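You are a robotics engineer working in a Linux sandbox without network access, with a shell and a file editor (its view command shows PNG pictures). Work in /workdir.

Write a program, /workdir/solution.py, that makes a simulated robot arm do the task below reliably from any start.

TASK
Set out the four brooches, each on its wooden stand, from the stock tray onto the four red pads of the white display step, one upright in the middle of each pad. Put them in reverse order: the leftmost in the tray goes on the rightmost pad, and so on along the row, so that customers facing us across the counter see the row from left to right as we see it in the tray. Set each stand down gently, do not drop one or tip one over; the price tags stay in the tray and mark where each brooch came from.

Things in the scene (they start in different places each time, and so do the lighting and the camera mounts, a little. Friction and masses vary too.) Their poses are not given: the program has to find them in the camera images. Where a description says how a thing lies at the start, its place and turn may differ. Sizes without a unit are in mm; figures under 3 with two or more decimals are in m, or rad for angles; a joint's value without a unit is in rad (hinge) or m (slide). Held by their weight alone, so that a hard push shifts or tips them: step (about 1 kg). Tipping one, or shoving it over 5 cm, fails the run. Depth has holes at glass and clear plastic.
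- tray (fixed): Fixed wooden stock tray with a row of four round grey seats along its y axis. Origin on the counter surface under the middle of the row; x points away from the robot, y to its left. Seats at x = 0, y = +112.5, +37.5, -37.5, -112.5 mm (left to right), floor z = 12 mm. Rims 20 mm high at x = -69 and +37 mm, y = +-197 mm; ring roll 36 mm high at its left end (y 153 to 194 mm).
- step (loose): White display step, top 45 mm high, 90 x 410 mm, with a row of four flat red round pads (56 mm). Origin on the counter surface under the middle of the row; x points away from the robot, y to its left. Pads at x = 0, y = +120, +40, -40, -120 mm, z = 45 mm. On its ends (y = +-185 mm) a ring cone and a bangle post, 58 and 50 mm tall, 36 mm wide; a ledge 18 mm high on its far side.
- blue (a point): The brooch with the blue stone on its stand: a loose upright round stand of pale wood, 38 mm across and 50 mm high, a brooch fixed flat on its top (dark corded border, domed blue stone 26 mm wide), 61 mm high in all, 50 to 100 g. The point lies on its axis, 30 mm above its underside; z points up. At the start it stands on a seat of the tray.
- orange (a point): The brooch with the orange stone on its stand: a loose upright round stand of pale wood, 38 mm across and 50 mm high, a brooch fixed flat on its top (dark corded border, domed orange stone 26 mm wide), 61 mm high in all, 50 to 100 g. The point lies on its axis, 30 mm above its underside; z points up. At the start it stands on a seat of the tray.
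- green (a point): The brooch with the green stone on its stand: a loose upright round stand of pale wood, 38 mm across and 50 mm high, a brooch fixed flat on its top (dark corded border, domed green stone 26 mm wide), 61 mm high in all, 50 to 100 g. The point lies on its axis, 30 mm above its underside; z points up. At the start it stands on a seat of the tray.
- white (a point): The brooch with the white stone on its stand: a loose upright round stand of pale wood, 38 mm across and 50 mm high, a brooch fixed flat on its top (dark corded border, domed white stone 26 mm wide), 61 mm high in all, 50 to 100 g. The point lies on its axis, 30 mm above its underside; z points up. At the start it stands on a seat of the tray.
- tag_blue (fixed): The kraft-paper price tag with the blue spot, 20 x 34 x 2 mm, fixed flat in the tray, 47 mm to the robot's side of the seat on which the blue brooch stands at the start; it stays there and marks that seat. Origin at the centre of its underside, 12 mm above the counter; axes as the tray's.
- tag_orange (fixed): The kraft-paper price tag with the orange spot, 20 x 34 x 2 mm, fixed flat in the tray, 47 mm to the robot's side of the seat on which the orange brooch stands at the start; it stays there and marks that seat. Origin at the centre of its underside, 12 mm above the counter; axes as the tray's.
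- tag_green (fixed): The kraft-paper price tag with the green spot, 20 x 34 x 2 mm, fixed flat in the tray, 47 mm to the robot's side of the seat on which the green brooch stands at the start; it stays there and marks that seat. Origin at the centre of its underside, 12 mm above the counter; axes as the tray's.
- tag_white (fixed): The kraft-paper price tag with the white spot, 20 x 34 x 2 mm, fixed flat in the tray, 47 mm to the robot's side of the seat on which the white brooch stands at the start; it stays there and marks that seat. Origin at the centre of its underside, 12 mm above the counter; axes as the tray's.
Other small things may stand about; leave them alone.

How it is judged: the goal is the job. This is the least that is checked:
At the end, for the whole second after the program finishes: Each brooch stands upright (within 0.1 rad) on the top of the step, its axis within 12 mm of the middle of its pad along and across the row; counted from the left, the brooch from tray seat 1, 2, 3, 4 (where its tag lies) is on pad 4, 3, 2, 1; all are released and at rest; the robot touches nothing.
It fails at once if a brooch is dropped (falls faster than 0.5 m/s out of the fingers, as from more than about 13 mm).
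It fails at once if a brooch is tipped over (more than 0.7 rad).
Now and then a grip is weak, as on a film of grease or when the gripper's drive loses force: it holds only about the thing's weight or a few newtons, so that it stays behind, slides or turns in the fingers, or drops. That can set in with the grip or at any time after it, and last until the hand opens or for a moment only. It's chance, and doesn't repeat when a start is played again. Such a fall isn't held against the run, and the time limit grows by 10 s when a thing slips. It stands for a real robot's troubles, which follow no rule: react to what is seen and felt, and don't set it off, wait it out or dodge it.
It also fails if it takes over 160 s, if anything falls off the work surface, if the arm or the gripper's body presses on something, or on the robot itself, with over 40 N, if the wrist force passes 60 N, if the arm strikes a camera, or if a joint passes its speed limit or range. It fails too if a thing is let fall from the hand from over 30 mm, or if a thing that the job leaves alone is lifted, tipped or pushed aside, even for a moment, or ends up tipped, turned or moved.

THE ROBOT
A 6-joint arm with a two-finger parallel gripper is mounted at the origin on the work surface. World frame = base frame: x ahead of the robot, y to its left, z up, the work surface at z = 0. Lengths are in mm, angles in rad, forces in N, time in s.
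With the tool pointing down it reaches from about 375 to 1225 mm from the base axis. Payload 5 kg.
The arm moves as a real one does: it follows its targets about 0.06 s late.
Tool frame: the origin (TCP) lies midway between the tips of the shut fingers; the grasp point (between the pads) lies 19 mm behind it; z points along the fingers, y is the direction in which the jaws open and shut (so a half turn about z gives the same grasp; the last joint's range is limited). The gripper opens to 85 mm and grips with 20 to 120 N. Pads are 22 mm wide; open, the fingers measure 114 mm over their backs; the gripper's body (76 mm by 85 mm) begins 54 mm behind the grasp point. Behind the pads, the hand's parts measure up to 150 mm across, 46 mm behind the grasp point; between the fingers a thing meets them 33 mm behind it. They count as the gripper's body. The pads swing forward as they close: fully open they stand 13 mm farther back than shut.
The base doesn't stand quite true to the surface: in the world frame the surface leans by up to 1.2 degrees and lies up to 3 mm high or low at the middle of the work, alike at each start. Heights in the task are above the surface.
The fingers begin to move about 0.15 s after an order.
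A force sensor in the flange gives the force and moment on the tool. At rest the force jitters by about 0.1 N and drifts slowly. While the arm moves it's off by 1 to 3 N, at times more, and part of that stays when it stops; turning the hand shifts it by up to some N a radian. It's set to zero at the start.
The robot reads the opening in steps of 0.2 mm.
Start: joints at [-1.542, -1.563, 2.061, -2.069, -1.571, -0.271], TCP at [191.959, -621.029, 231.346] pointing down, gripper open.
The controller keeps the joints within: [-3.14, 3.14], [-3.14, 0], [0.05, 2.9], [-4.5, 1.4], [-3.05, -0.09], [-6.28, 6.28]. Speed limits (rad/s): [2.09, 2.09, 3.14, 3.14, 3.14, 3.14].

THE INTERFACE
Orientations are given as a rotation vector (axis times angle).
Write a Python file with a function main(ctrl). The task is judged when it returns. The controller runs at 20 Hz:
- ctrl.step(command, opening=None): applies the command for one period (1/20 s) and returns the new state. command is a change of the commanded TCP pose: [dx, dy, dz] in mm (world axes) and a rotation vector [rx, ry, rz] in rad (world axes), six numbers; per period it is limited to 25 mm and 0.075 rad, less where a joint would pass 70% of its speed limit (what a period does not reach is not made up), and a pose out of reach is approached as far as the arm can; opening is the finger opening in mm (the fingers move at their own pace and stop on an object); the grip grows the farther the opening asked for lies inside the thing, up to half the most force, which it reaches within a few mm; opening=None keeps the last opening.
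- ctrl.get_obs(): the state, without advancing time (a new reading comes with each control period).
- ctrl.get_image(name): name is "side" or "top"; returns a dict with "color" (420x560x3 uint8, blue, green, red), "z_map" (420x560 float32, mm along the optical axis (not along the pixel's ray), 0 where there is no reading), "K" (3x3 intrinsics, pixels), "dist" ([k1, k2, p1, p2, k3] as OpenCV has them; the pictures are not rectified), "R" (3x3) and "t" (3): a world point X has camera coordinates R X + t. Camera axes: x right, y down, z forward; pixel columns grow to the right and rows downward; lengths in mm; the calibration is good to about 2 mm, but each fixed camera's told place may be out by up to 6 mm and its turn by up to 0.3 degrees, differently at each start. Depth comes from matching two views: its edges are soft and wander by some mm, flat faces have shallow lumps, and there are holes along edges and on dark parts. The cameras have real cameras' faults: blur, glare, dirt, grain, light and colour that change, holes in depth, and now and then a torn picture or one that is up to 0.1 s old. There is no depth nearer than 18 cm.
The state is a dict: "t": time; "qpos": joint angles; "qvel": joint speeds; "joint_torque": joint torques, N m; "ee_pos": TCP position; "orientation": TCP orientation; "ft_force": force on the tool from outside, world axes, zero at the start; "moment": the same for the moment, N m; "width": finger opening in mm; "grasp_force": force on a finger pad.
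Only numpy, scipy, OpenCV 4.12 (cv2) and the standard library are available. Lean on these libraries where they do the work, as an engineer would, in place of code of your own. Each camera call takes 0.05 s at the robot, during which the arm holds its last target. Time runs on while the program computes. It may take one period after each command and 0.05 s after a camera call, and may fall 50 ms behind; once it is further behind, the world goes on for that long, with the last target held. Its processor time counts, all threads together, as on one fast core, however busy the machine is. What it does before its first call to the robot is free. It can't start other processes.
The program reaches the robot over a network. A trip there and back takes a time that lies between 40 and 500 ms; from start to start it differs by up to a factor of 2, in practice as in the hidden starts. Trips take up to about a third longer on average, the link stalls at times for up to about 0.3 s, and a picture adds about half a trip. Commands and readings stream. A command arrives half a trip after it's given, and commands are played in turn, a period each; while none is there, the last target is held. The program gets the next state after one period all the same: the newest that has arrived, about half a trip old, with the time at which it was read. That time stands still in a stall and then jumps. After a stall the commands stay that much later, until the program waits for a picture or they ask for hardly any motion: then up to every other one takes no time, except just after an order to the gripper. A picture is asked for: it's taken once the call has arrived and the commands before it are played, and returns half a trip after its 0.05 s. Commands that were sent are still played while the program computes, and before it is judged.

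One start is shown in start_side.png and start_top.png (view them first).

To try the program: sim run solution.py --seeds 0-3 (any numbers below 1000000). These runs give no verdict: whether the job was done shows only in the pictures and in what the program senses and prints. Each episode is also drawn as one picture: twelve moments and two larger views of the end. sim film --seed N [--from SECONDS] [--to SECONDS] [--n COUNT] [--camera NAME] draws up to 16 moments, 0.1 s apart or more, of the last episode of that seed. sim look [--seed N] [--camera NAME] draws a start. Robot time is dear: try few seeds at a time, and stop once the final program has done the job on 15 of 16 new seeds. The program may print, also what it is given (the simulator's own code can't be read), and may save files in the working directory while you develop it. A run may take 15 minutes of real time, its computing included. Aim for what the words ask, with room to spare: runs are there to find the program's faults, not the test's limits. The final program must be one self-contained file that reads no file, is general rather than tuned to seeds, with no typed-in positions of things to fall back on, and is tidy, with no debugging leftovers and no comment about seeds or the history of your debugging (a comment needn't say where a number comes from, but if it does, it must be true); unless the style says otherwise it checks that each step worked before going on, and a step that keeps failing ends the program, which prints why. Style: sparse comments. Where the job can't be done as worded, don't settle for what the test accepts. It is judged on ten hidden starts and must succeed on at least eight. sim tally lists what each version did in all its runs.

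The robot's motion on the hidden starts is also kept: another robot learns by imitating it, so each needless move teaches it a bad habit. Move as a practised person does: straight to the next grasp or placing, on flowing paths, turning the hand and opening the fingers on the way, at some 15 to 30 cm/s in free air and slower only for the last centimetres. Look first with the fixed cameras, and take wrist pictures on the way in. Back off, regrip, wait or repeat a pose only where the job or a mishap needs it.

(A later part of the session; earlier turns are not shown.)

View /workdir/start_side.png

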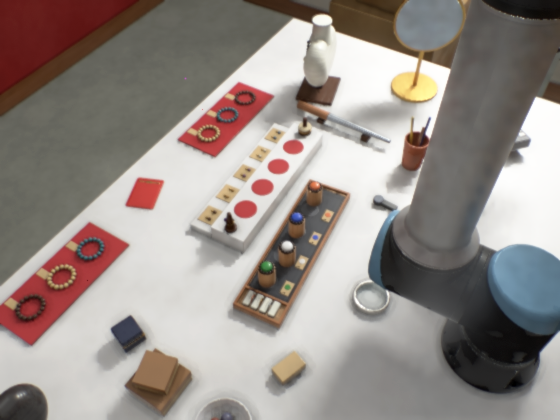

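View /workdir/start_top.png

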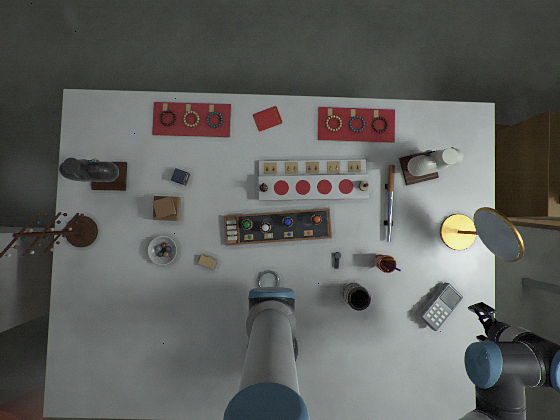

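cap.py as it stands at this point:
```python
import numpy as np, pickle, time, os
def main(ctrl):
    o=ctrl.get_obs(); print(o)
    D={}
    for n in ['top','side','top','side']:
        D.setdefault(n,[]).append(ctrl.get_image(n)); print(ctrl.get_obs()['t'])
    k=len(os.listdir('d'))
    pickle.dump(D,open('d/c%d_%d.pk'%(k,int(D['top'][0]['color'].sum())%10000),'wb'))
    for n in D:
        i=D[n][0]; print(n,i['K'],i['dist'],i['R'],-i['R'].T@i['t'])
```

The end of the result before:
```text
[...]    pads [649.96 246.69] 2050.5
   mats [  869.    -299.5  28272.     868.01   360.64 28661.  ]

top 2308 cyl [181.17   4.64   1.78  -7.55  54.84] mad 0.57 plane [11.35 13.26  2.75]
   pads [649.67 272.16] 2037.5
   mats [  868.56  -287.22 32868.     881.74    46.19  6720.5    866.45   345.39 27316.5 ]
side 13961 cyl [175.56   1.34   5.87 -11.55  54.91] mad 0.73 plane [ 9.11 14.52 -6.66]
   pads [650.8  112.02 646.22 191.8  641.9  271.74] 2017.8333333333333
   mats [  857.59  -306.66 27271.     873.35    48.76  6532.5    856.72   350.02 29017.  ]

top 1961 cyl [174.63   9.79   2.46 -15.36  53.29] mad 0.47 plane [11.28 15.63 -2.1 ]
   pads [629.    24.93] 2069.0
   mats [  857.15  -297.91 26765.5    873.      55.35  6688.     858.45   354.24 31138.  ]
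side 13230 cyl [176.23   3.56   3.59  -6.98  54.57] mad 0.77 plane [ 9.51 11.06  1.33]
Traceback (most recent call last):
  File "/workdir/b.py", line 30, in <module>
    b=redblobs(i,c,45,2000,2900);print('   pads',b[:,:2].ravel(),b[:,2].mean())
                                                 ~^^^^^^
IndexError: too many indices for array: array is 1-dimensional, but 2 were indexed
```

```bash
cd /workdir; sed -i "s/\['top','side','top','side'\]/['top','side']/; s/c%d_/c%02d_/; /print(n,i/d; /for n in D:/d; s/; print(o)//" cap.py; for i in 0 1 2 3 4 5; do mv d/c${i}_*.pk d/c0${i}_0.pk; done; sim run cap.py --seeds 6-17 | grep seed; ls d; cat > v2.py <<'E'
import pickle,glob,cv2,numpy as np
Ds=[pickle.load(open(f,'rb')) for f in sorted(glob.glob('d/c*.pk'))][6:]
def g(im):
    im=im.astype(float); return (np.clip(im/np.percentile(im,97),0,1)**.7*255).astype(np.uint8)
ims=[cv2.resize(g(D['top'][0]['color'][130:270,165:395]),None,fx=2.7,fy=2.7,interpolation=cv2.INTER_CUBIC) for D in Ds]
cv2.imwrite('top.png',np.vstack([np.hstack(ims[i:i+3]) for i in (0,3,6,9)]))
ims=[cv2.resize(g(D['side'][0]['color'][100:370,100:400]),None,fx=1.6,fy=1.6,interpolation=cv2.INTER_CUBIC) for D in Ds]
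cv2.imwrite('side.png',np.vstack([np.hstack(ims[i:i+4]) for i in (0,4,8)]))
E
python3 v2.py
```

View /workdir/top.png

View /workdir/side.png

```text
seed 6: ran (2.0 s)
seed 7: ran (2.49 s)
seed 8: ran (2.36 s)
seed 9: ran (2.07 s)
seed 10: ran (2.51 s)
seed 11: ran (2.33 s)
seed 12: ran (2.28 s)
seed 13: ran (2.27 s)
seed 14: ran (2.48 s)
seed 15: ran (2.19 s)
seed 16: ran (2.48 s)
seed 17: ran (2.36 s)
c00_0.pk
c01_0.pk
c02_0.pk
c03_0.pk
c04_0.pk
c05_0.pk
c06_1584.pk
c07_6294.pk
c08_4197.pk
c09_3015.pk
c10_4416.pk
c11_4989.pk
c12_4281.pk
c13_2039.pk
c14_3519.pk
c15_485.pk
c16_6731.pk
c17_9935.pk
```

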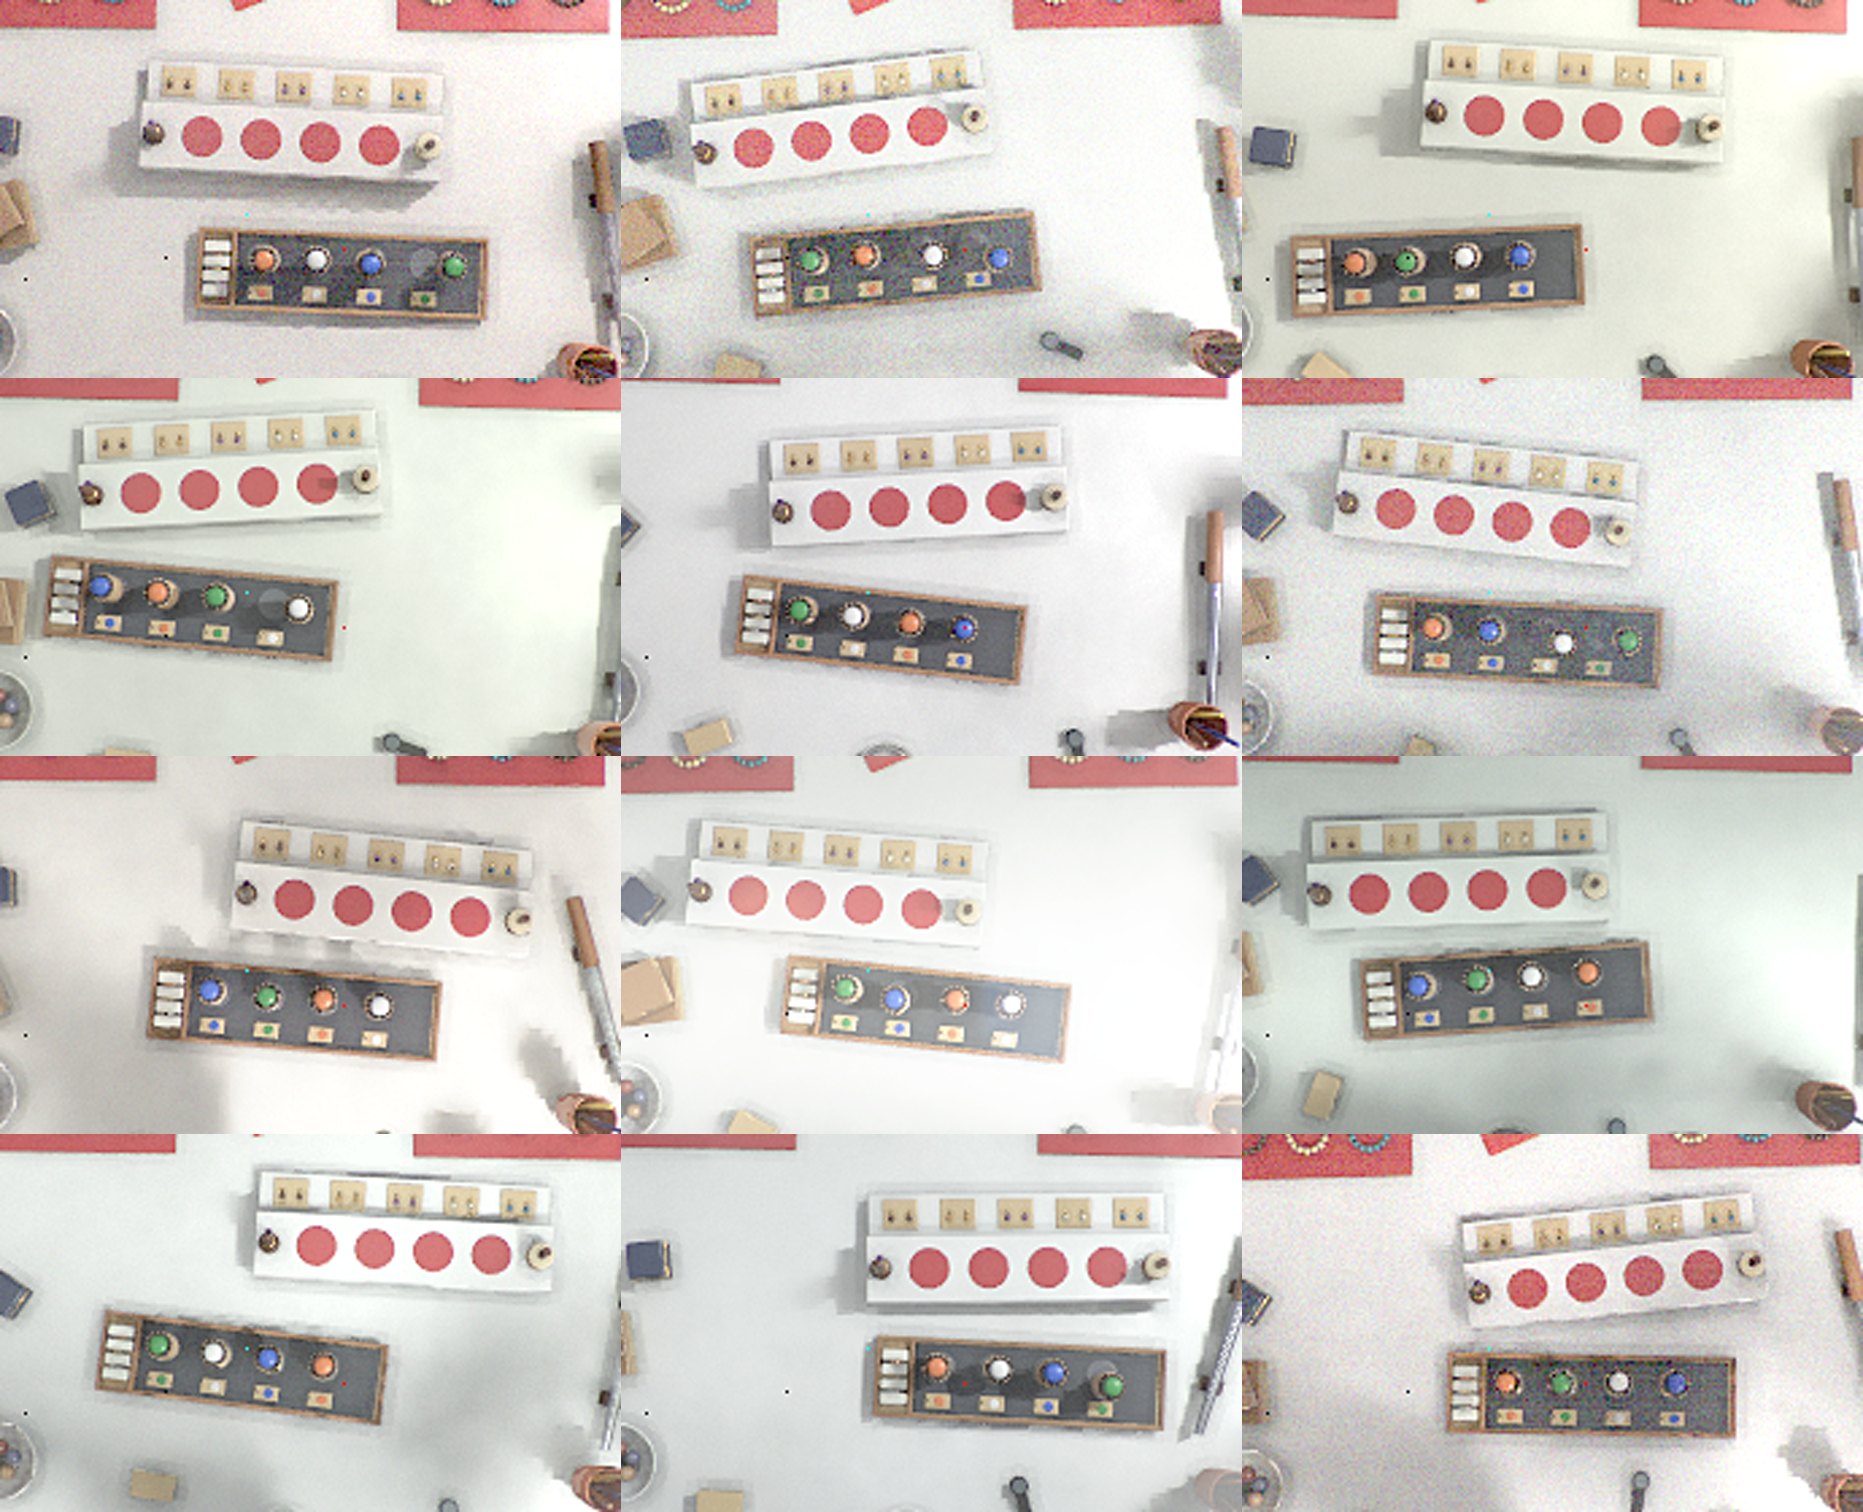

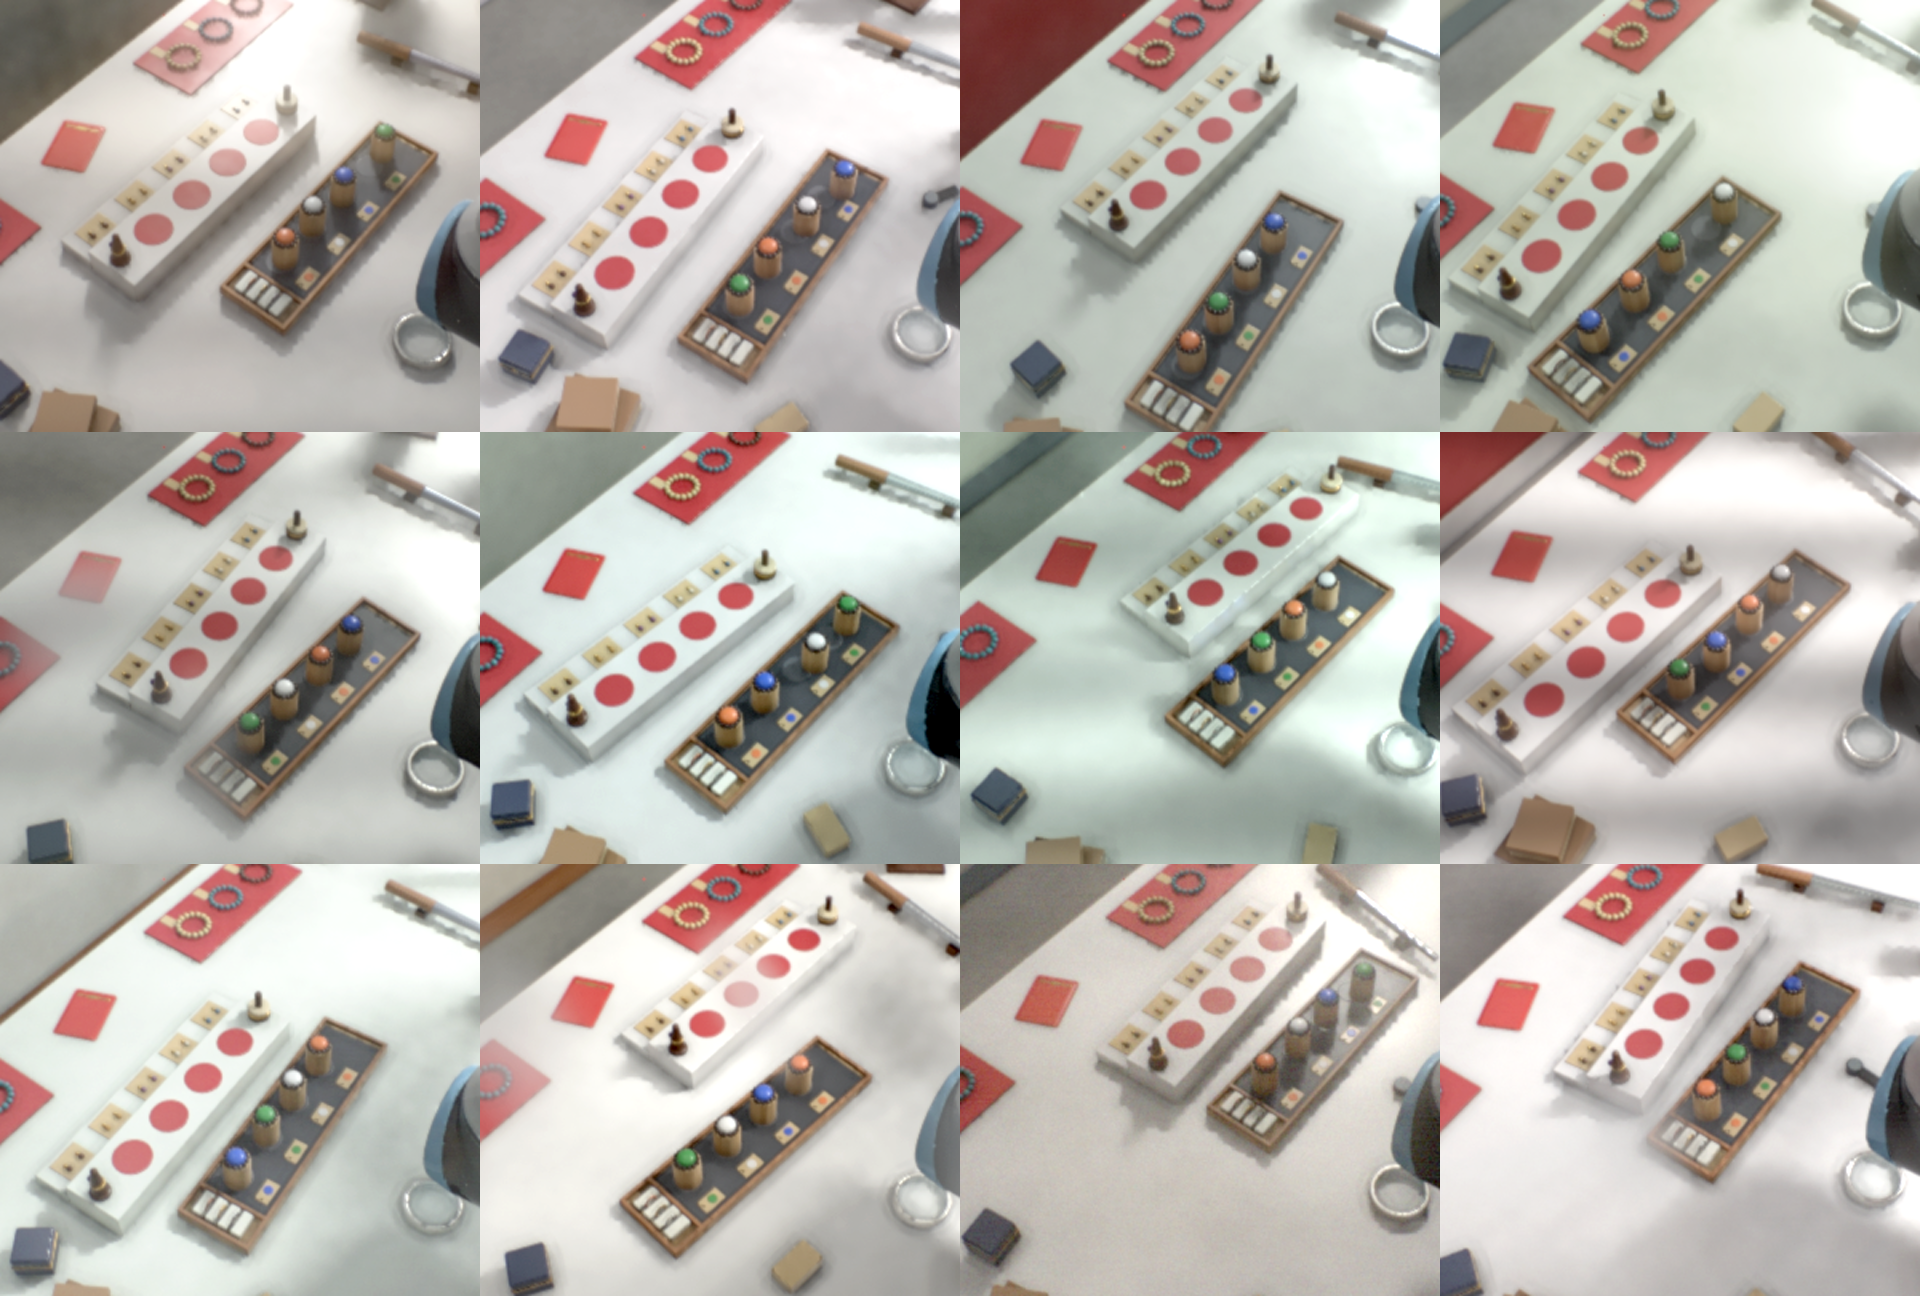

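```bash
cd /workdir; cat > per.py <<'E'
"""Sets four brooch stands from the stock tray onto the display step in reverse order."""
import cv2
import numpy as np
from scipy import ndimage
from scipy.optimize import least_squares
from scipy.spatial.transform import Rotation

STAND_WIDTH, STAND_HEIGHT, STONE_RADIUS, STONE_HEIGHT = 38.0, 61.0, 13.0, 56.0
TRAY_FLOOR, TRAY_SIZE = 12.0, (114.0, 402.0)
STEP_TOP, STEP_SIZE = 45.0, (90.0, 410.0)
PAD_RADIUS, PAD_ROW = 28.0, np.array([120.0, 40.0, -40.0, -120.0])
SHOULDER_HEIGHT, UPPER_ARM_OFFSET, UPPER_ARM_RADIUS = 181.0, 176.0, 54.5


class Failure(Exception):
    pass


def heading(angle):
    return np.array([np.cos(angle), np.sin(angle)])


def beside(angle):
    return heading(angle + np.pi / 2)


class Surface:
    """The leaning counter. A place is (x, y, height above the counter)."""

    def __init__(self, plane):
        self.plane = plane
        self.tilt = Rotation.from_rotvec([plane[1], -plane[0], 0.0])
        self.origin = np.array([0.0, 0.0, plane[2]])

    def world(self, place):
        return self.tilt.apply(place) + self.origin

    def place(self, world):
        return (world - self.origin) @ self.tilt.as_matrix()


class View:
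    """One picture, with its depth as places on the counter."""

    def __init__(self, image, surface=None, shift=(0.0, 0.0)):
        self.color, self.K, self.dist = image["color"], image["K"], np.asarray(image["dist"])
        self.R, self.t = image["R"], image["t"]
        depth = np.where(image["z_map"] > 0, image["z_map"], np.nan)
        v, u = np.indices(depth.shape, np.float32)
        rays = cv2.undistortPoints(np.dstack([u, v]).reshape(-1, 1, 2), self.K, self.dist)
        local = np.dstack([rays.reshape(*depth.shape, 2) * depth[..., None], depth])
        self.cloud = (local - self.t) @ self.R
        self.surface = surface or self.fit_surface()
        self.shift = np.append(shift, 0.0)
        self.places = self.surface.place(self.cloud) + self.shift

    def fit_surface(self):
        p = self.cloud[::2, ::2].reshape(-1, 3)
        p = p[(p[:, 0] > 200) & (p[:, 0] < 900) & (abs(p[:, 1]) < 450) & (abs(p[:, 2]) < 25)]
        if len(p) < 2000:
            raise Failure("the counter is not in view")
        a = np.c_[p[:, :2], np.ones(len(p))]
        flat = np.ones(len(p), bool)
        for band in (10, 6, 4, 4, 4):
            plane = np.linalg.lstsq(a[flat], p[flat, 2], rcond=None)[0]
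            flat = abs(p[:, 2] - a @ plane) < band
        return Surface(plane)

    def arm_error(self, q):
        """How far this camera sees the upper arm's tube from where the joints put it."""
        turn = Rotation.from_euler("z", q[0])
        foot = turn.apply([0.0, UPPER_ARM_OFFSET, SHOULDER_HEIGHT])
        axis = turn.apply([np.cos(q[1]), 0.0, -np.sin(q[1])])
        p = self.cloud.reshape(-1, 3) - foot
        along = p @ axis
        radial = (p - np.outer(along, axis))[:, :2]
        tube = (along > 150) & (along < 380) & (np.hypot(*radial.T) < UPPER_ARM_RADIUS + 20)
        if tube.sum() < 300:
            raise Failure("the upper arm is not in view")
        radial = radial[tube][::max(1, tube.sum() // 1500)]
        return least_squares(lambda c: np.hypot(*(radial - c).T) - UPPER_ARM_RADIUS,
                             [0.0, 0.0], loss="cauchy", f_scale=1.5).x

    def patch(self, xy, height, half, pitch=0.5):
        """The picture as it falls on a level square about xy; columns run along x."""
        corner = self.surface.world(np.append(xy - half, height) - self.shift)
        axes = self.R @ self.surface.tilt.as_matrix()[:, :2] * pitch
        to_ray = np.c_[axes, self.R @ corner + self.t]
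        n = int(2 * half / pitch) + 1
        maps = cv2.initUndistortRectifyMap(self.K, self.dist, np.linalg.inv(to_ray), np.eye(3),
                                           (n, n), cv2.CV_32FC1)
        return cv2.remap(self.color.astype(np.float32), *maps, cv2.INTER_CUBIC)

    def disc(self, xy, height, radius, shade, search, pitch=0.5):
        """Centre and match score of a disc near xy that stands out in shade(picture)."""
        reach = radius + 5
        grid = np.arange(-reach, reach + pitch / 2, pitch)
        r = np.hypot(*np.meshgrid(grid, grid))
        template = (np.clip((radius - r) / 3, -1, 1) * (abs(r - radius) < 5)).astype(np.float32)
        template[template > 0] *= -template[template < 0].sum() / template[template > 0].sum()
        picture = shade(self.patch(xy, height, reach + search, pitch))
        _, score, _, peak = cv2.minMaxLoc(cv2.matchTemplate(picture, template, cv2.TM_CCOEFF_NORMED))
        return xy - search + np.array(peak) * pitch, score

    def blobs(self, mask, least):
        labels, _ = ndimage.label(mask)
        return [self.places[box][labels[box] == i + 1]
                for i, box in enumerate(ndimage.find_objects(labels))
                if (labels[box] == i + 1).sum() >= least]

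    def box(self, low, high, size, name):
        """Centre and turn of the rectangle of this size among the points from low to high."""
        h = cv2.medianBlur(np.nan_to_num(self.places[..., 2], nan=-99).astype(np.float32), 3)
        mask = ndimage.binary_opening((h > low) & (h < high), np.ones((5, 5)))
        best = (30.0, None, None)
        for points in self.blobs(mask & np.isfinite(self.places[..., 2]), 800):
            centre, sides, degrees = cv2.minAreaRect(points[:, :2].astype(np.float32))
            angle = np.radians(degrees + (90 if sides[0] > sides[1] else 0))
            misfit = np.abs(np.sort(sides) - size).max()
            if misfit < best[0]:
                best = (misfit, np.array(centre), (angle + np.pi / 2) % np.pi - np.pi / 2)
        if best[1] is None:
            raise Failure(f"the {name} is not in view")
        print(name, round(best[0],1), end=' ')
        return best[1:]


def redness(picture):
    return np.log((picture[..., 2].clip(0) + 10) / (picture[..., 1].clip(0) + 10))


def brightness(picture):
    return picture.max(axis=2)


def find_pads(view, guess):
    """The pads' centres, left to right, and the turn of their row."""
    found = [view.disc(xy, STEP_TOP, PAD_RADIUS, redness, 20) for xy in guess]
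    centres, scores = (np.array(v) for v in zip(*found))

    def row(pose):
        return pose[:2] + np.outer(PAD_ROW, beside(pose[2]))

    along = guess[0] - guess[-1]
    start = np.append(centres.mean(axis=0), np.arctan2(-along[0], along[1]))
    pose = least_squares(lambda p: (row(p) - centres).ravel(), start, loss="cauchy").x
    misfit = np.linalg.norm(row(pose) - centres, axis=1)
    print('pads',misfit.max().round(1),scores.min().round(2),end=' ')
    if np.sort(misfit)[2] > 2.5:
        raise Failure("the pads do not form a row")
    return row(pose), pose[2]


def find_stands(view, tray, turn):
    """The stands' axes, left to right."""
    rel = view.places[..., :2] - tray
    h = view.places[..., 2] - TRAY_FLOOR
    mask = ((abs(rel @ heading(turn)) < TRAY_SIZE[0] / 2) & (abs(rel @ beside(turn)) < TRAY_SIZE[1] / 2)
            & (h > 38) & (h < STAND_HEIGHT + 15))
    tops = view.blobs(ndimage.binary_closing(mask) & np.isfinite(h), 20)
    if len(tops) != 4:
        raise Failure(f"{len(tops)} stands are seen in the tray")
    out=[]
    for top in tops:
        c=top[:, :2].mean(axis=0)
        xy,s=view.disc(c, TRAY_FLOOR + STONE_HEIGHT, STONE_RADIUS, brightness, 8)
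        out.append(np.r_[xy,xy-c,s,len(top)])
    return np.array(sorted(out, key=lambda xy: -xy[:2] @ beside(turn)))
E
cat > t.py <<'E'
from per import *
import pickle,glob,time
np.set_printoptions(precision=2,suppress=True,linewidth=200)
q=np.array([-1.542,-1.5633,2.061,-2.069,-1.571,-.271])
A=[];S=[];C=[]
for f in sorted(glob.glob('d/c*.pk')):
    D=pickle.load(open(f,'rb'));t0=time.process_time()
    T,Sd=View(D['top'][0]),View(D['side'][0])
    c,a=T.box(36,150,STEP_SIZE,'step');tr,ta=T.box(6,90,TRAY_SIZE,'tray')
    pt,at=find_pads(T,c+np.outer(PAD_ROW,beside(a)));ps,as_=find_pads(Sd,pt)
    et,es=T.arm_error(q),Sd.arm_error(q)
    st=find_stands(T,tr,ta);tt=time.process_time()-t0
    ss=np.array([Sd.disc(s[:2]+(ps-pt).mean(0),68,13,brightness,6)[0] for s in st])-(ps-pt).mean(0)-st[:,:2]
    def card(V):
        p=V.patch(np.array([877.,45]),3,75,1.);r=cv2.GaussianBlur(redness(p),(0,0),1);m=r>(np.median(r)+r[65:85,65:85].mean())/2
        return np.array(ndimage.center_of_mass(m))[::-1]-75
    C.append(np.r_[card(T),card(Sd),et,es])
    print(f[2:5],'%.2fs'%tt,'d',(pt-ps).mean(0),'arm',et,es,'res',(pt-ps).mean(0)-et+es,'ang %.1f'%((at-as_)*1e3),'depthvscol',abs(st[:,2:4]).max().round(1),st[:,4].min().round(2),st[:,5].min(),'side',abs(ss).max().round(1))
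    A.append(np.r_[(pt-ps).mean(0),et,es,(pt-ps).mean(0)-et+es,pt.mean(0),tr]);S+=list(np.c_[st[:,2:4],ss])
A=np.array(A);print(A.mean(0),A.std(0),A.min(0),A.max(0),sep='\n');S=np.array(S);print(S.mean(0),S.std(0))
C=np.array(C);t,s,et,es=C[:,:2],C[:,2:4],C[:,4:6],C[:,6:]
for n,v in dict(t=t,s=s,avg=(t+s)/2,tc=t-et,sc=s-es,both=(t+s-et-es)/2,b8=(t+s-.8*(et+es))/2).items():print(n,v.mean(0),v.std(0),abs(v-v.mean(0)).max(0))
E
python3 t.py
```

```text
step 2.0 tray 6.3 pads 0.2 0.59 pads 0.4 0.38 c00 0.58s d [-1.25 -1.11] arm [ 1.34 -2.44] [0.51 0.38] res [-2.08  1.71] ang 2.3 depthvscol 8.0 0.36 64.0 side 6.0
step 3.2 tray 7.9 pads 0.3 0.56 pads 0.5 0.37 c01 0.60s d [-2.49 -6.11] arm [5.67 0.33] [7.8  4.85] res [-0.36 -1.6 ] ang -2.3 depthvscol 6.0 0.38 66.0 side 6.0
step 3.2 tray 8.5 pads 0.2 0.59 pads 0.4 0.41 c02 0.54s d [7.62 0.11] arm [5.57 1.77] [-0.58 -0.98] res [ 1.47 -2.64] ang -4.3 depthvscol 1.5 0.46 68.0 side 2.5
step 4.2 tray 11.7 pads 0.3 0.61 pads 0.4 0.32 c03 0.55s d [0.63 8.11] arm [-2.71  7.21] [0.19 0.77] res [3.53 1.67] ang 1.9 depthvscol 3.0 0.37 66.0 side 3.0
step 1.7 tray 7.2 pads 0.3 0.58 pads 0.7 0.38 c04 0.53s d [-1.25 -5.67] arm [-1.65  1.48] [0.63 0.77] res [ 1.03 -6.37] ang -6.0 depthvscol 8.0 0.39 67.0 side 6.0
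step 2.4 tray 7.9 pads 0.0 0.58 pads 0.4 0.36 c05 0.53s d [-1.87 -0.75] arm [1.3  2.15] [ 0.17 -1.21] res [-3.   -4.11] ang -7.1 depthvscol 3.0 0.44 68.0 side 3.0
step 4.5 tray 8.8 pads 0.2 0.59 pads 0.2 0.46 c06 0.55s d [-3.  -4.5] arm [-2.53 -1.94] [-0.39  3.55] res [-0.86  0.98] ang 3.8 depthvscol 3.5 0.44 60.0 side 5.0
step 2.6 tray 6.0 pads 0.3 0.59 pads 0.2 0.4 c07 0.56s d [ 7.12 -4.5 ] arm [6.54 3.99] [2.72 2.88] res [ 3.31 -5.61] ang -8.1 depthvscol 3.5 0.46 72.0 side 3.5
step 0.5 tray 9.6 pads 0.4 0.59 pads 0.4 0.39 c08 0.52s d [3.37 5.39] arm [ 1.03 -2.17] [-2.05 -6.32] res [0.29 1.24] ang -1.9 depthvscol 2.5 0.35 58.0 side 2.0
step 2.2 tray 5.2 pads 0.3 0.6 pads 0.2 0.41 c09 0.53s d [-1.63 -7.  ] arm [-1.5 -3.8] [1.58 2.86] res [ 1.45 -0.33] ang -1.9 depthvscol 3.0 0.38 62.0 side 2.5
step 2.7 tray 6.3 pads 0.0 0.59 pads 0.1 0.38 c10 0.54s d [ 3.25 -9.5 ] arm [ 1.31 -0.73] [0.18 6.43] res [ 2.12 -2.34] ang -6.2 depthvscol 3.5 0.36 58.0 side 2.5
step 5.7 tray 8.0 pads 0.2 0.58 pads 0.5 0.38 c11 0.54s d [11.  -0.5] arm [3.16 2.5 ] [-2.38  2.27] res [ 5.46 -0.73] ang 0.4 depthvscol 2.5 0.37 61.0 side 3.0
step 0.6 tray 6.6 pads 0.4 0.58 pads 0.3 0.33 c12 0.54s d [-0.75 -3.25] arm [1.14 3.22] [2.15 4.34] res [ 0.26 -2.13] ang -6.2 depthvscol 7.5 0.45 62.0 side 6.0
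step 0.2 tray 5.6 pads 0.4 0.58 pads 0.3 0.41 c13 0.56s d [-11.87  -1.25] arm [-4.51 -2.08] [ 5.22 -1.74] res [-2.15 -0.91] ang -2.1 depthvscol 8.0 0.36 68.0 side 6.0
step 6.4 tray 7.5 pads 0.5 0.56 pads 0.3 0.39 c14 0.51s d [-4.63  3.25] arm [-1.22  3.53] [2.39 0.56] res [-1.01  0.28] ang 1.9 depthvscol 3.5 0.4 65.0 side 3.5
step 3.4 tray 6.0 pads 0.5 0.58 pads 1.0 0.32 c15 0.54s d [2.9  1.76] arm [1.49 0.79] [-2.58  1.9 ] res [-1.16  2.87] ang 5.9 depthvscol 3.0 0.46 70.0 side 1.5
step 6.2 tray 7.7 pads 0.2 0.59 pads 0.7 0.42 c16 0.55s d [-5.    5.34] arm [-3.87  4.66] [-0.58  0.48] res [-1.7   1.16] ang -0.1 depthvscol 3.0 0.51 61.0 side 6.0
step 0.8 tray 6.0 pads 0.5 0.57 pads 0.3 0.35 c17 0.55s d [-7.   -2.75] arm [-3.05 -2.91] [ 3.8  -4.05] res [-0.15 -3.89] ang -4.0 depthvscol 8.0 0.38 71.0 side 6.0
[ -0.27  -1.27   0.42   0.87   1.04   0.99   0.36  -1.15 639.86  -4.97 476.55  17.15]
[  5.38   4.59   3.23   2.96   2.6    3.05   2.17   2.57  15.44 103.11  17.8   72.73]
[ -11.87   -9.5    -4.51   -3.8    -2.58   -6.32   -3.     -6.37  613.27 -130.68  449.3  -125.16]
[ 11.     8.11   6.54   7.21   7.8    6.43   5.46   2.87 666.88 151.97 518.8  159.83]
[-0.28 -0.34 -0.19 -0.72] [1.8  2.87 1.89 2.31]
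t [-0.89  2.69] [4.22 3.62] [9.03 8.82]
s [-1.52  5.33] [3.91 3.99] [ 9.66 10.29]
avg [-1.2   4.01] [2.98 2.95] [8.26 7.27]
tc [-1.3   1.82] [1.57 1.84] [2.9  2.95]
sc [-2.56  4.35] [2.18 2.29] [4.36 4.18]
both [-1.93  3.08] [1.4  1.22] [2.35 2.75]
b8 [-1.79  3.27] [1.63 1.44] [3.46 3.14]
```

```bash
cd /workdir; cat > t2.py <<'E'
from per import *
import pickle,glob,time
rows=[];E=[]
for f in sorted(glob.glob('d/c*.pk')):
    D=pickle.load(open(f,'rb'))
    T=View(D['top'][0]);tr,ta=T.box(6,90,TRAY_SIZE,'');st=find_stands(T,tr,ta);r=[]
    Sd=View(D['side'][0]);c,a=T.box(36,150,STEP_SIZE,'')
    pt,at=find_pads(T,c+np.outer(PAD_ROW,beside(a)));ps,as_=find_pads(Sd,pt)
    for s in st:
        c=s[:2]-s[2:4]
        def go(V,c):
            for k in range(2):
                c0=np.median(V.patch(c,68,6).reshape(-1,3),axis=0)
                sh=lambda p:np.exp(-(np.linalg.norm(p-c0,axis=2)/(0.45*np.linalg.norm(c0-c0.min()*.5)))**2).astype(np.float32)
                c,sc=V.disc(c,68,13,sh,6 if k==0 else 3)
            return c,sh
        xy,sh=go(T,c)
        R=Rotation.from_euler('z',as_-at).as_matrix()[:2,:2];g=R@(xy-pt.mean(0))+ps.mean(0)
        xs,sh2=go(Sd,g)
        E.append(np.r_[xy-c,xs-g])
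        p=T.patch(c,68,28);q=cv2.cvtColor(sh(p)*255,cv2.COLOR_GRAY2BGR);p=p/p.max()*255
        cv2.circle(p,tuple(((xy-c+28)*2).astype(int).tolist()),26,(0,0,255));r+=[p,q]
    rows.append(np.hstack(r))
cv2.imwrite('o.png',np.hstack([np.vstack(rows[:9]),np.vstack(rows[9:])]))
E=np.array(E);print();print(E.mean(0),E.std(0),abs(E).max(0))
E
python3 t2.py | tail -1
```

View /workdir/o.png

```text
[-0.17361111 -1.44444444  0.85416667 -0.95138889] [1.29410985 1.77277943 1.02549954 1.051321  ] [2.5 5.5 4.  7.5]
[ WARN:0@6.444] global loadsave.cpp:1063 imwrite_ Unsupported depth image for selected encoder is fallbacked to CV_8U.
```

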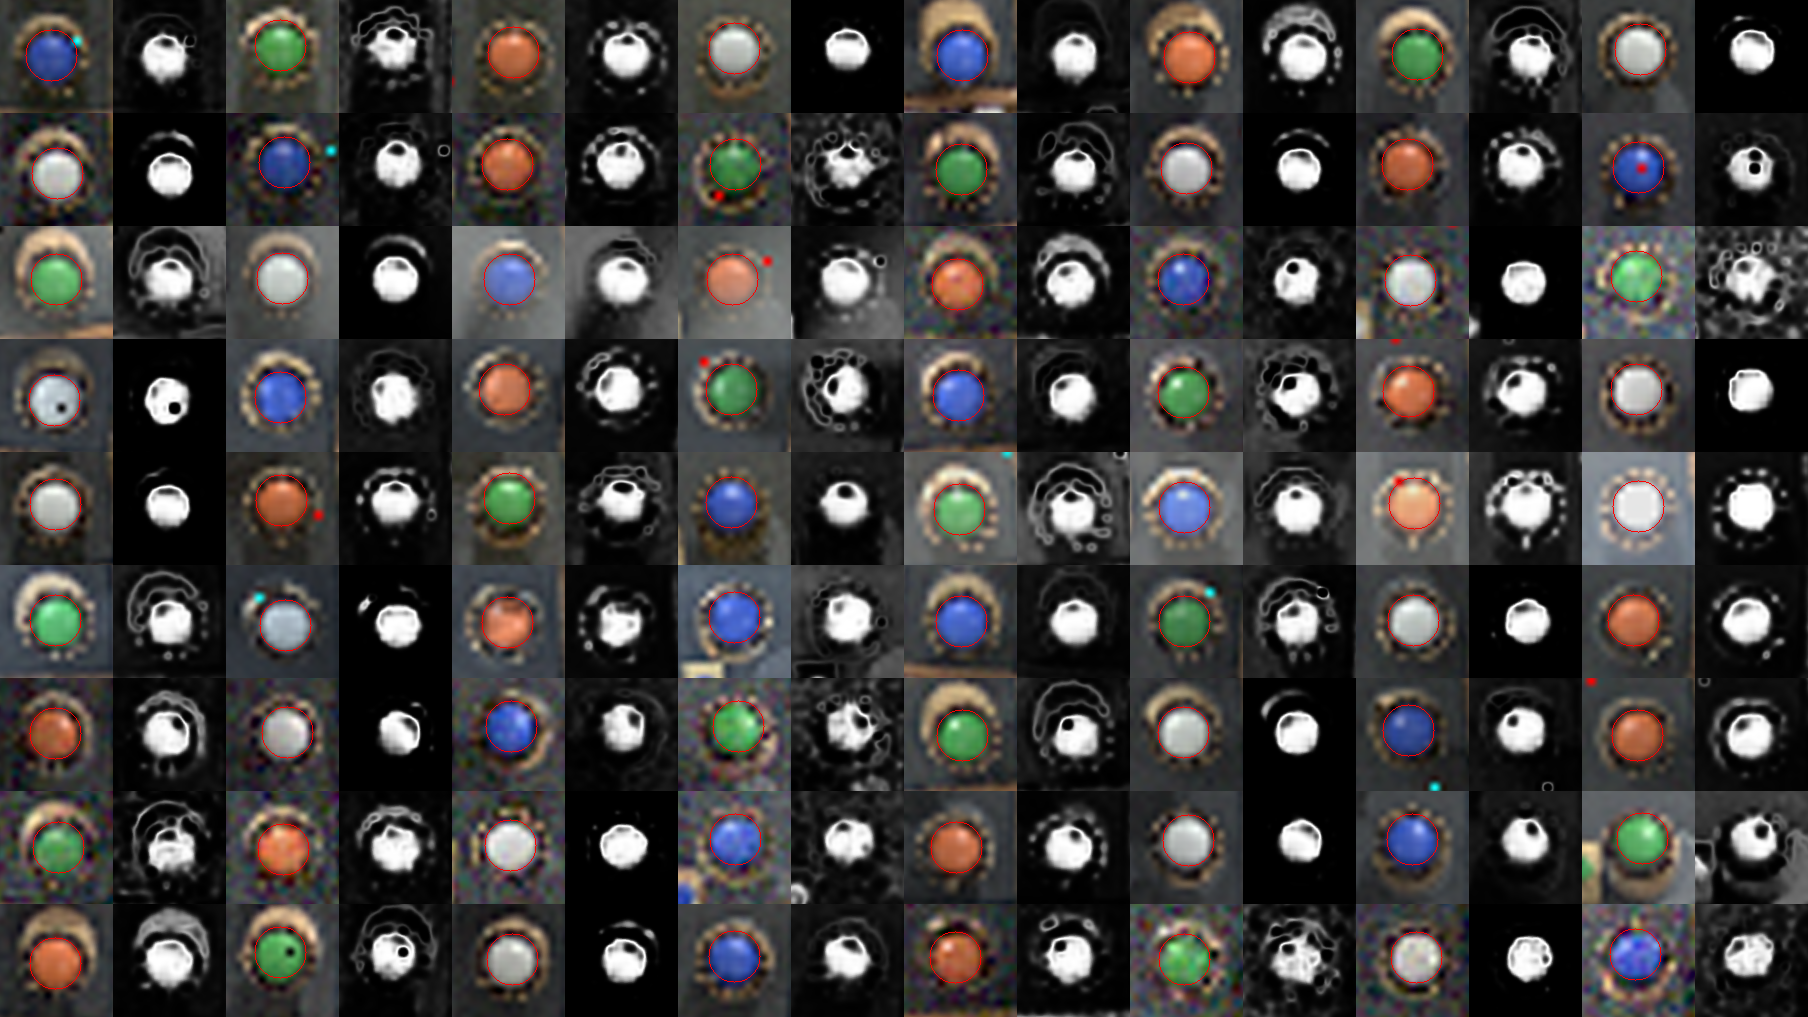

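```bash
cd /workdir; python3 - <<'E'
s=open('per.py').read()
s=s.replace('''        self.places = self.surface.place(self.cloud) + self.shift
''','''        self.places = self.surface.place(self.cloud) + self.shift
        counter = image["color"][abs(self.places[..., 2]) < 4]
        self.color = (image["color"] / np.median(counter[::7], axis=0).clip(1)).astype(np.float32)
''').replace('self.color, self.K, self.dist = image["color"], image["K"]','self.K, self.dist = image["K"]').replace('self.color.astype(np.float32)','self.color')
a=s.index('def redness');b=s.index('def find_pads')
s=s[:a]+'''SHADES = {
    "red": lambda b, g, r: np.log((r.clip(0) + 0.1) / (g.clip(0) + 0.1)),
    "blue": lambda b, g, r: b - np.maximum(r, g),
    "green": lambda b, g, r: g - np.maximum(r, b),
    "orange": lambda b, g, r: r - g - abs(g - b) / 2,
    "white": lambda b, g, r: np.minimum(b, np.minimum(g, r)) - abs(r - b),
}
STONES = ("blue", "green", "orange", "white")


'''+s[b:]
s=s.replace('redness, 20','"red", 20')
s=s.replace('''        template[template > 0] *= -template[template < 0].sum() / template[template > 0].sum()
        picture = shade(self.patch(xy, height, reach + search, pitch))''','''        for side in (template > 0, template < 0):
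            template[side] /= abs(template[side].sum())
        picture = SHADES[color](*cv2.split(self.patch(xy, height, reach + search, pitch)))''').replace('TM_CCOEFF_NORMED','TM_CCORR').replace('radius, shade, search','radius, color, search')
s=s.replace("xy,s=view.disc(c, TRAY_FLOOR + STONE_HEIGHT, STONE_RADIUS, brightness, 8)\n        out.append(np.r_[xy,xy-c,s,len(top)])","F=[view.disc(c, TRAY_FLOOR + STONE_HEIGHT, STONE_RADIUS, k, 7) for k in STONES];k=np.argmax([f[1] for f in F]);xy=F[k][0]\n        out.append(np.r_[xy,xy-c,k,[f[1] for f in F]])")
open('per.py','w').write(s)
E
cat > t2.py <<'E'
from per import *
import pickle,glob,time
np.set_printoptions(precision=2,suppress=True,linewidth=200)
E=[];K=[]
for f in sorted(glob.glob('d/c*.pk')):
    D=pickle.load(open(f,'rb'))
    T=View(D['top'][0]);tr,ta=T.box(6,90,TRAY_SIZE,'');st=find_stands(T,tr,ta);r=[]
    Sd=View(D['side'][0]);c,a=T.box(36,150,STEP_SIZE,'')
    pt,at=find_pads(T,c+np.outer(PAD_ROW,beside(a)));ps,as_=find_pads(Sd,pt)
    print([STONES[int(s[4])] for s in st],np.sort(st[:,5:],axis=1)[:,-2:].ravel())
    for s in st:
        R=Rotation.from_euler('z',as_-at).as_matrix()[:2,:2];g=R@(s[:2]-pt.mean(0))+ps.mean(0)
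        xs,sc=Sd.disc(g,68,13,STONES[int(s[4])],8)
        E.append(np.r_[s[2:4],xs-g,sc]);K.append(s[4])
E=np.array(E);K=np.array(K)
for k in range(4):print(STONES[k],E[K==k].mean(0),E[K==k].std(0),abs(E[K==k]).max(0),E[K==k][:,4].min())
E
python3 t2.py
```

```text
 6.3  2.0 pads 0.2 0.6 pads 0.4 0.58 ['blue', 'green', 'orange', 'white'] [ 0.    0.6   0.13  0.34 -0.03  0.32  0.16  0.8 ]
 7.9  3.2 pads 0.3 0.86 pads 0.5 0.52 ['white', 'blue', 'orange', 'green'] [ 0.15  0.81 -0.01  0.57  0.02  0.34  0.18  0.4 ]
 8.5  3.2 pads 0.2 0.26 pads 0.4 0.53 ['green', 'white', 'blue', 'orange'] [ 0.1   0.31  0.12  0.61 -0.02  0.4   0.03  0.26]
 11.7  4.2 pads 0.3 0.67 pads 0.4 0.49 ['white', 'blue', 'orange', 'green'] [ 0.08  0.57 -0.02  0.4  -0.04  0.28  0.15  0.33]
 7.2  1.7 pads 0.3 0.73 pads 0.7 0.46 ['white', 'orange', 'green', 'blue'] [ 0.18  0.88  0.02  0.31  0.17  0.38 -0.03  0.65]
 7.9  2.4 pads 0.3 0.72 pads 0.2 0.49 ['green', 'white', 'orange', 'blue'] [ 0.07  0.29  0.09  0.64 -0.    0.22 -0.    0.35]
 8.8  4.5 pads 0.2 0.75 pads 0.2 0.19 ['orange', 'white', 'blue', 'green'] [0.06 0.32 0.09 0.71 0.01 0.64 0.07 0.36]
 6.0  2.6 pads 0.3 0.77 pads 0.2 0.58 ['green', 'orange', 'white', 'blue'] [0.16 0.29 0.05 0.29 0.11 0.74 0.01 0.52]
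 9.6  0.5 pads 0.4 0.76 pads 0.4 0.4 ['orange', 'green', 'white', 'blue'] [ 0.01  0.3   0.1   0.36  0.21  0.79 -0.03  0.63]
 5.2  2.2 pads 0.3 0.78 pads 0.2 0.44 ['blue', 'orange', 'green', 'white'] [-0.03  0.6  -0.01  0.34  0.11  0.36  0.2   0.88]
 6.3  2.7 pads 0.0 0.82 pads 0.1 0.46 ['green', 'white', 'orange', 'blue'] [0.14 0.37 0.2  0.85 0.03 0.31 0.07 0.59]
 8.0  5.7 pads 0.2 0.74 pads 0.5 0.63 ['orange', 'blue', 'white', 'green'] [ 0.03  0.31 -0.01  0.55  0.14  0.78  0.09  0.3 ]
 6.6  0.6 pads 0.4 0.77 pads 0.3 0.52 ['blue', 'green', 'orange', 'white'] [-0.04  0.52  0.12  0.31 -0.02  0.26  0.13  0.74]
 5.6  0.2 pads 0.4 0.51 pads 0.3 0.51 ['green', 'blue', 'orange', 'white'] [0.11 0.32 0.03 0.52 0.03 0.21 0.07 0.44]
 7.5  6.4 pads 0.5 0.78 pads 0.3 0.51 ['blue', 'green', 'white', 'orange'] [-0.05  0.65  0.1   0.35  0.14  0.85 -0.06  0.36]
 6.0  3.4 pads 0.5 0.72 pads 1.0 0.17 ['green', 'white', 'blue', 'orange'] [ 0.11  0.32  0.14  0.77 -0.02  0.53 -0.02  0.29]
 7.7  6.2 pads 0.2 0.73 pads 0.7 0.21 ['orange', 'white', 'blue', 'green'] [ 0.02  0.33  0.11  0.83 -0.03  0.57  0.15  0.35]
 6.0  0.8 pads 0.5 0.75 pads 0.3 0.51 ['orange', 'green', 'white', 'blue'] [-0.03  0.27  0.11  0.25  0.06  0.62  0.01  0.35]
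blue [-0.28 -0.75  0.22  0.44  0.4 ] [0.93 1.06 0.85 0.62 0.07] [2.   2.5  2.   1.5  0.53] 0.24897454679012299
green [ 0.19 -0.44  0.14  0.53  0.24] [0.85 1.8  0.81 0.61 0.04] [2.5  3.   1.5  1.5  0.32] 0.12732167541980743
orange [-0.86 -0.39  0.33 -0.17  0.24] [1.34 1.64 0.67 0.82 0.03] [2.5  4.   1.5  2.5  0.34] 0.2051352709531784
white [ 0.19  0.19  0.17 -0.42  0.63] [0.91 1.59 0.96 0.8  0.11] [2.   3.5  2.   2.5  0.89] 0.3557788133621216
```

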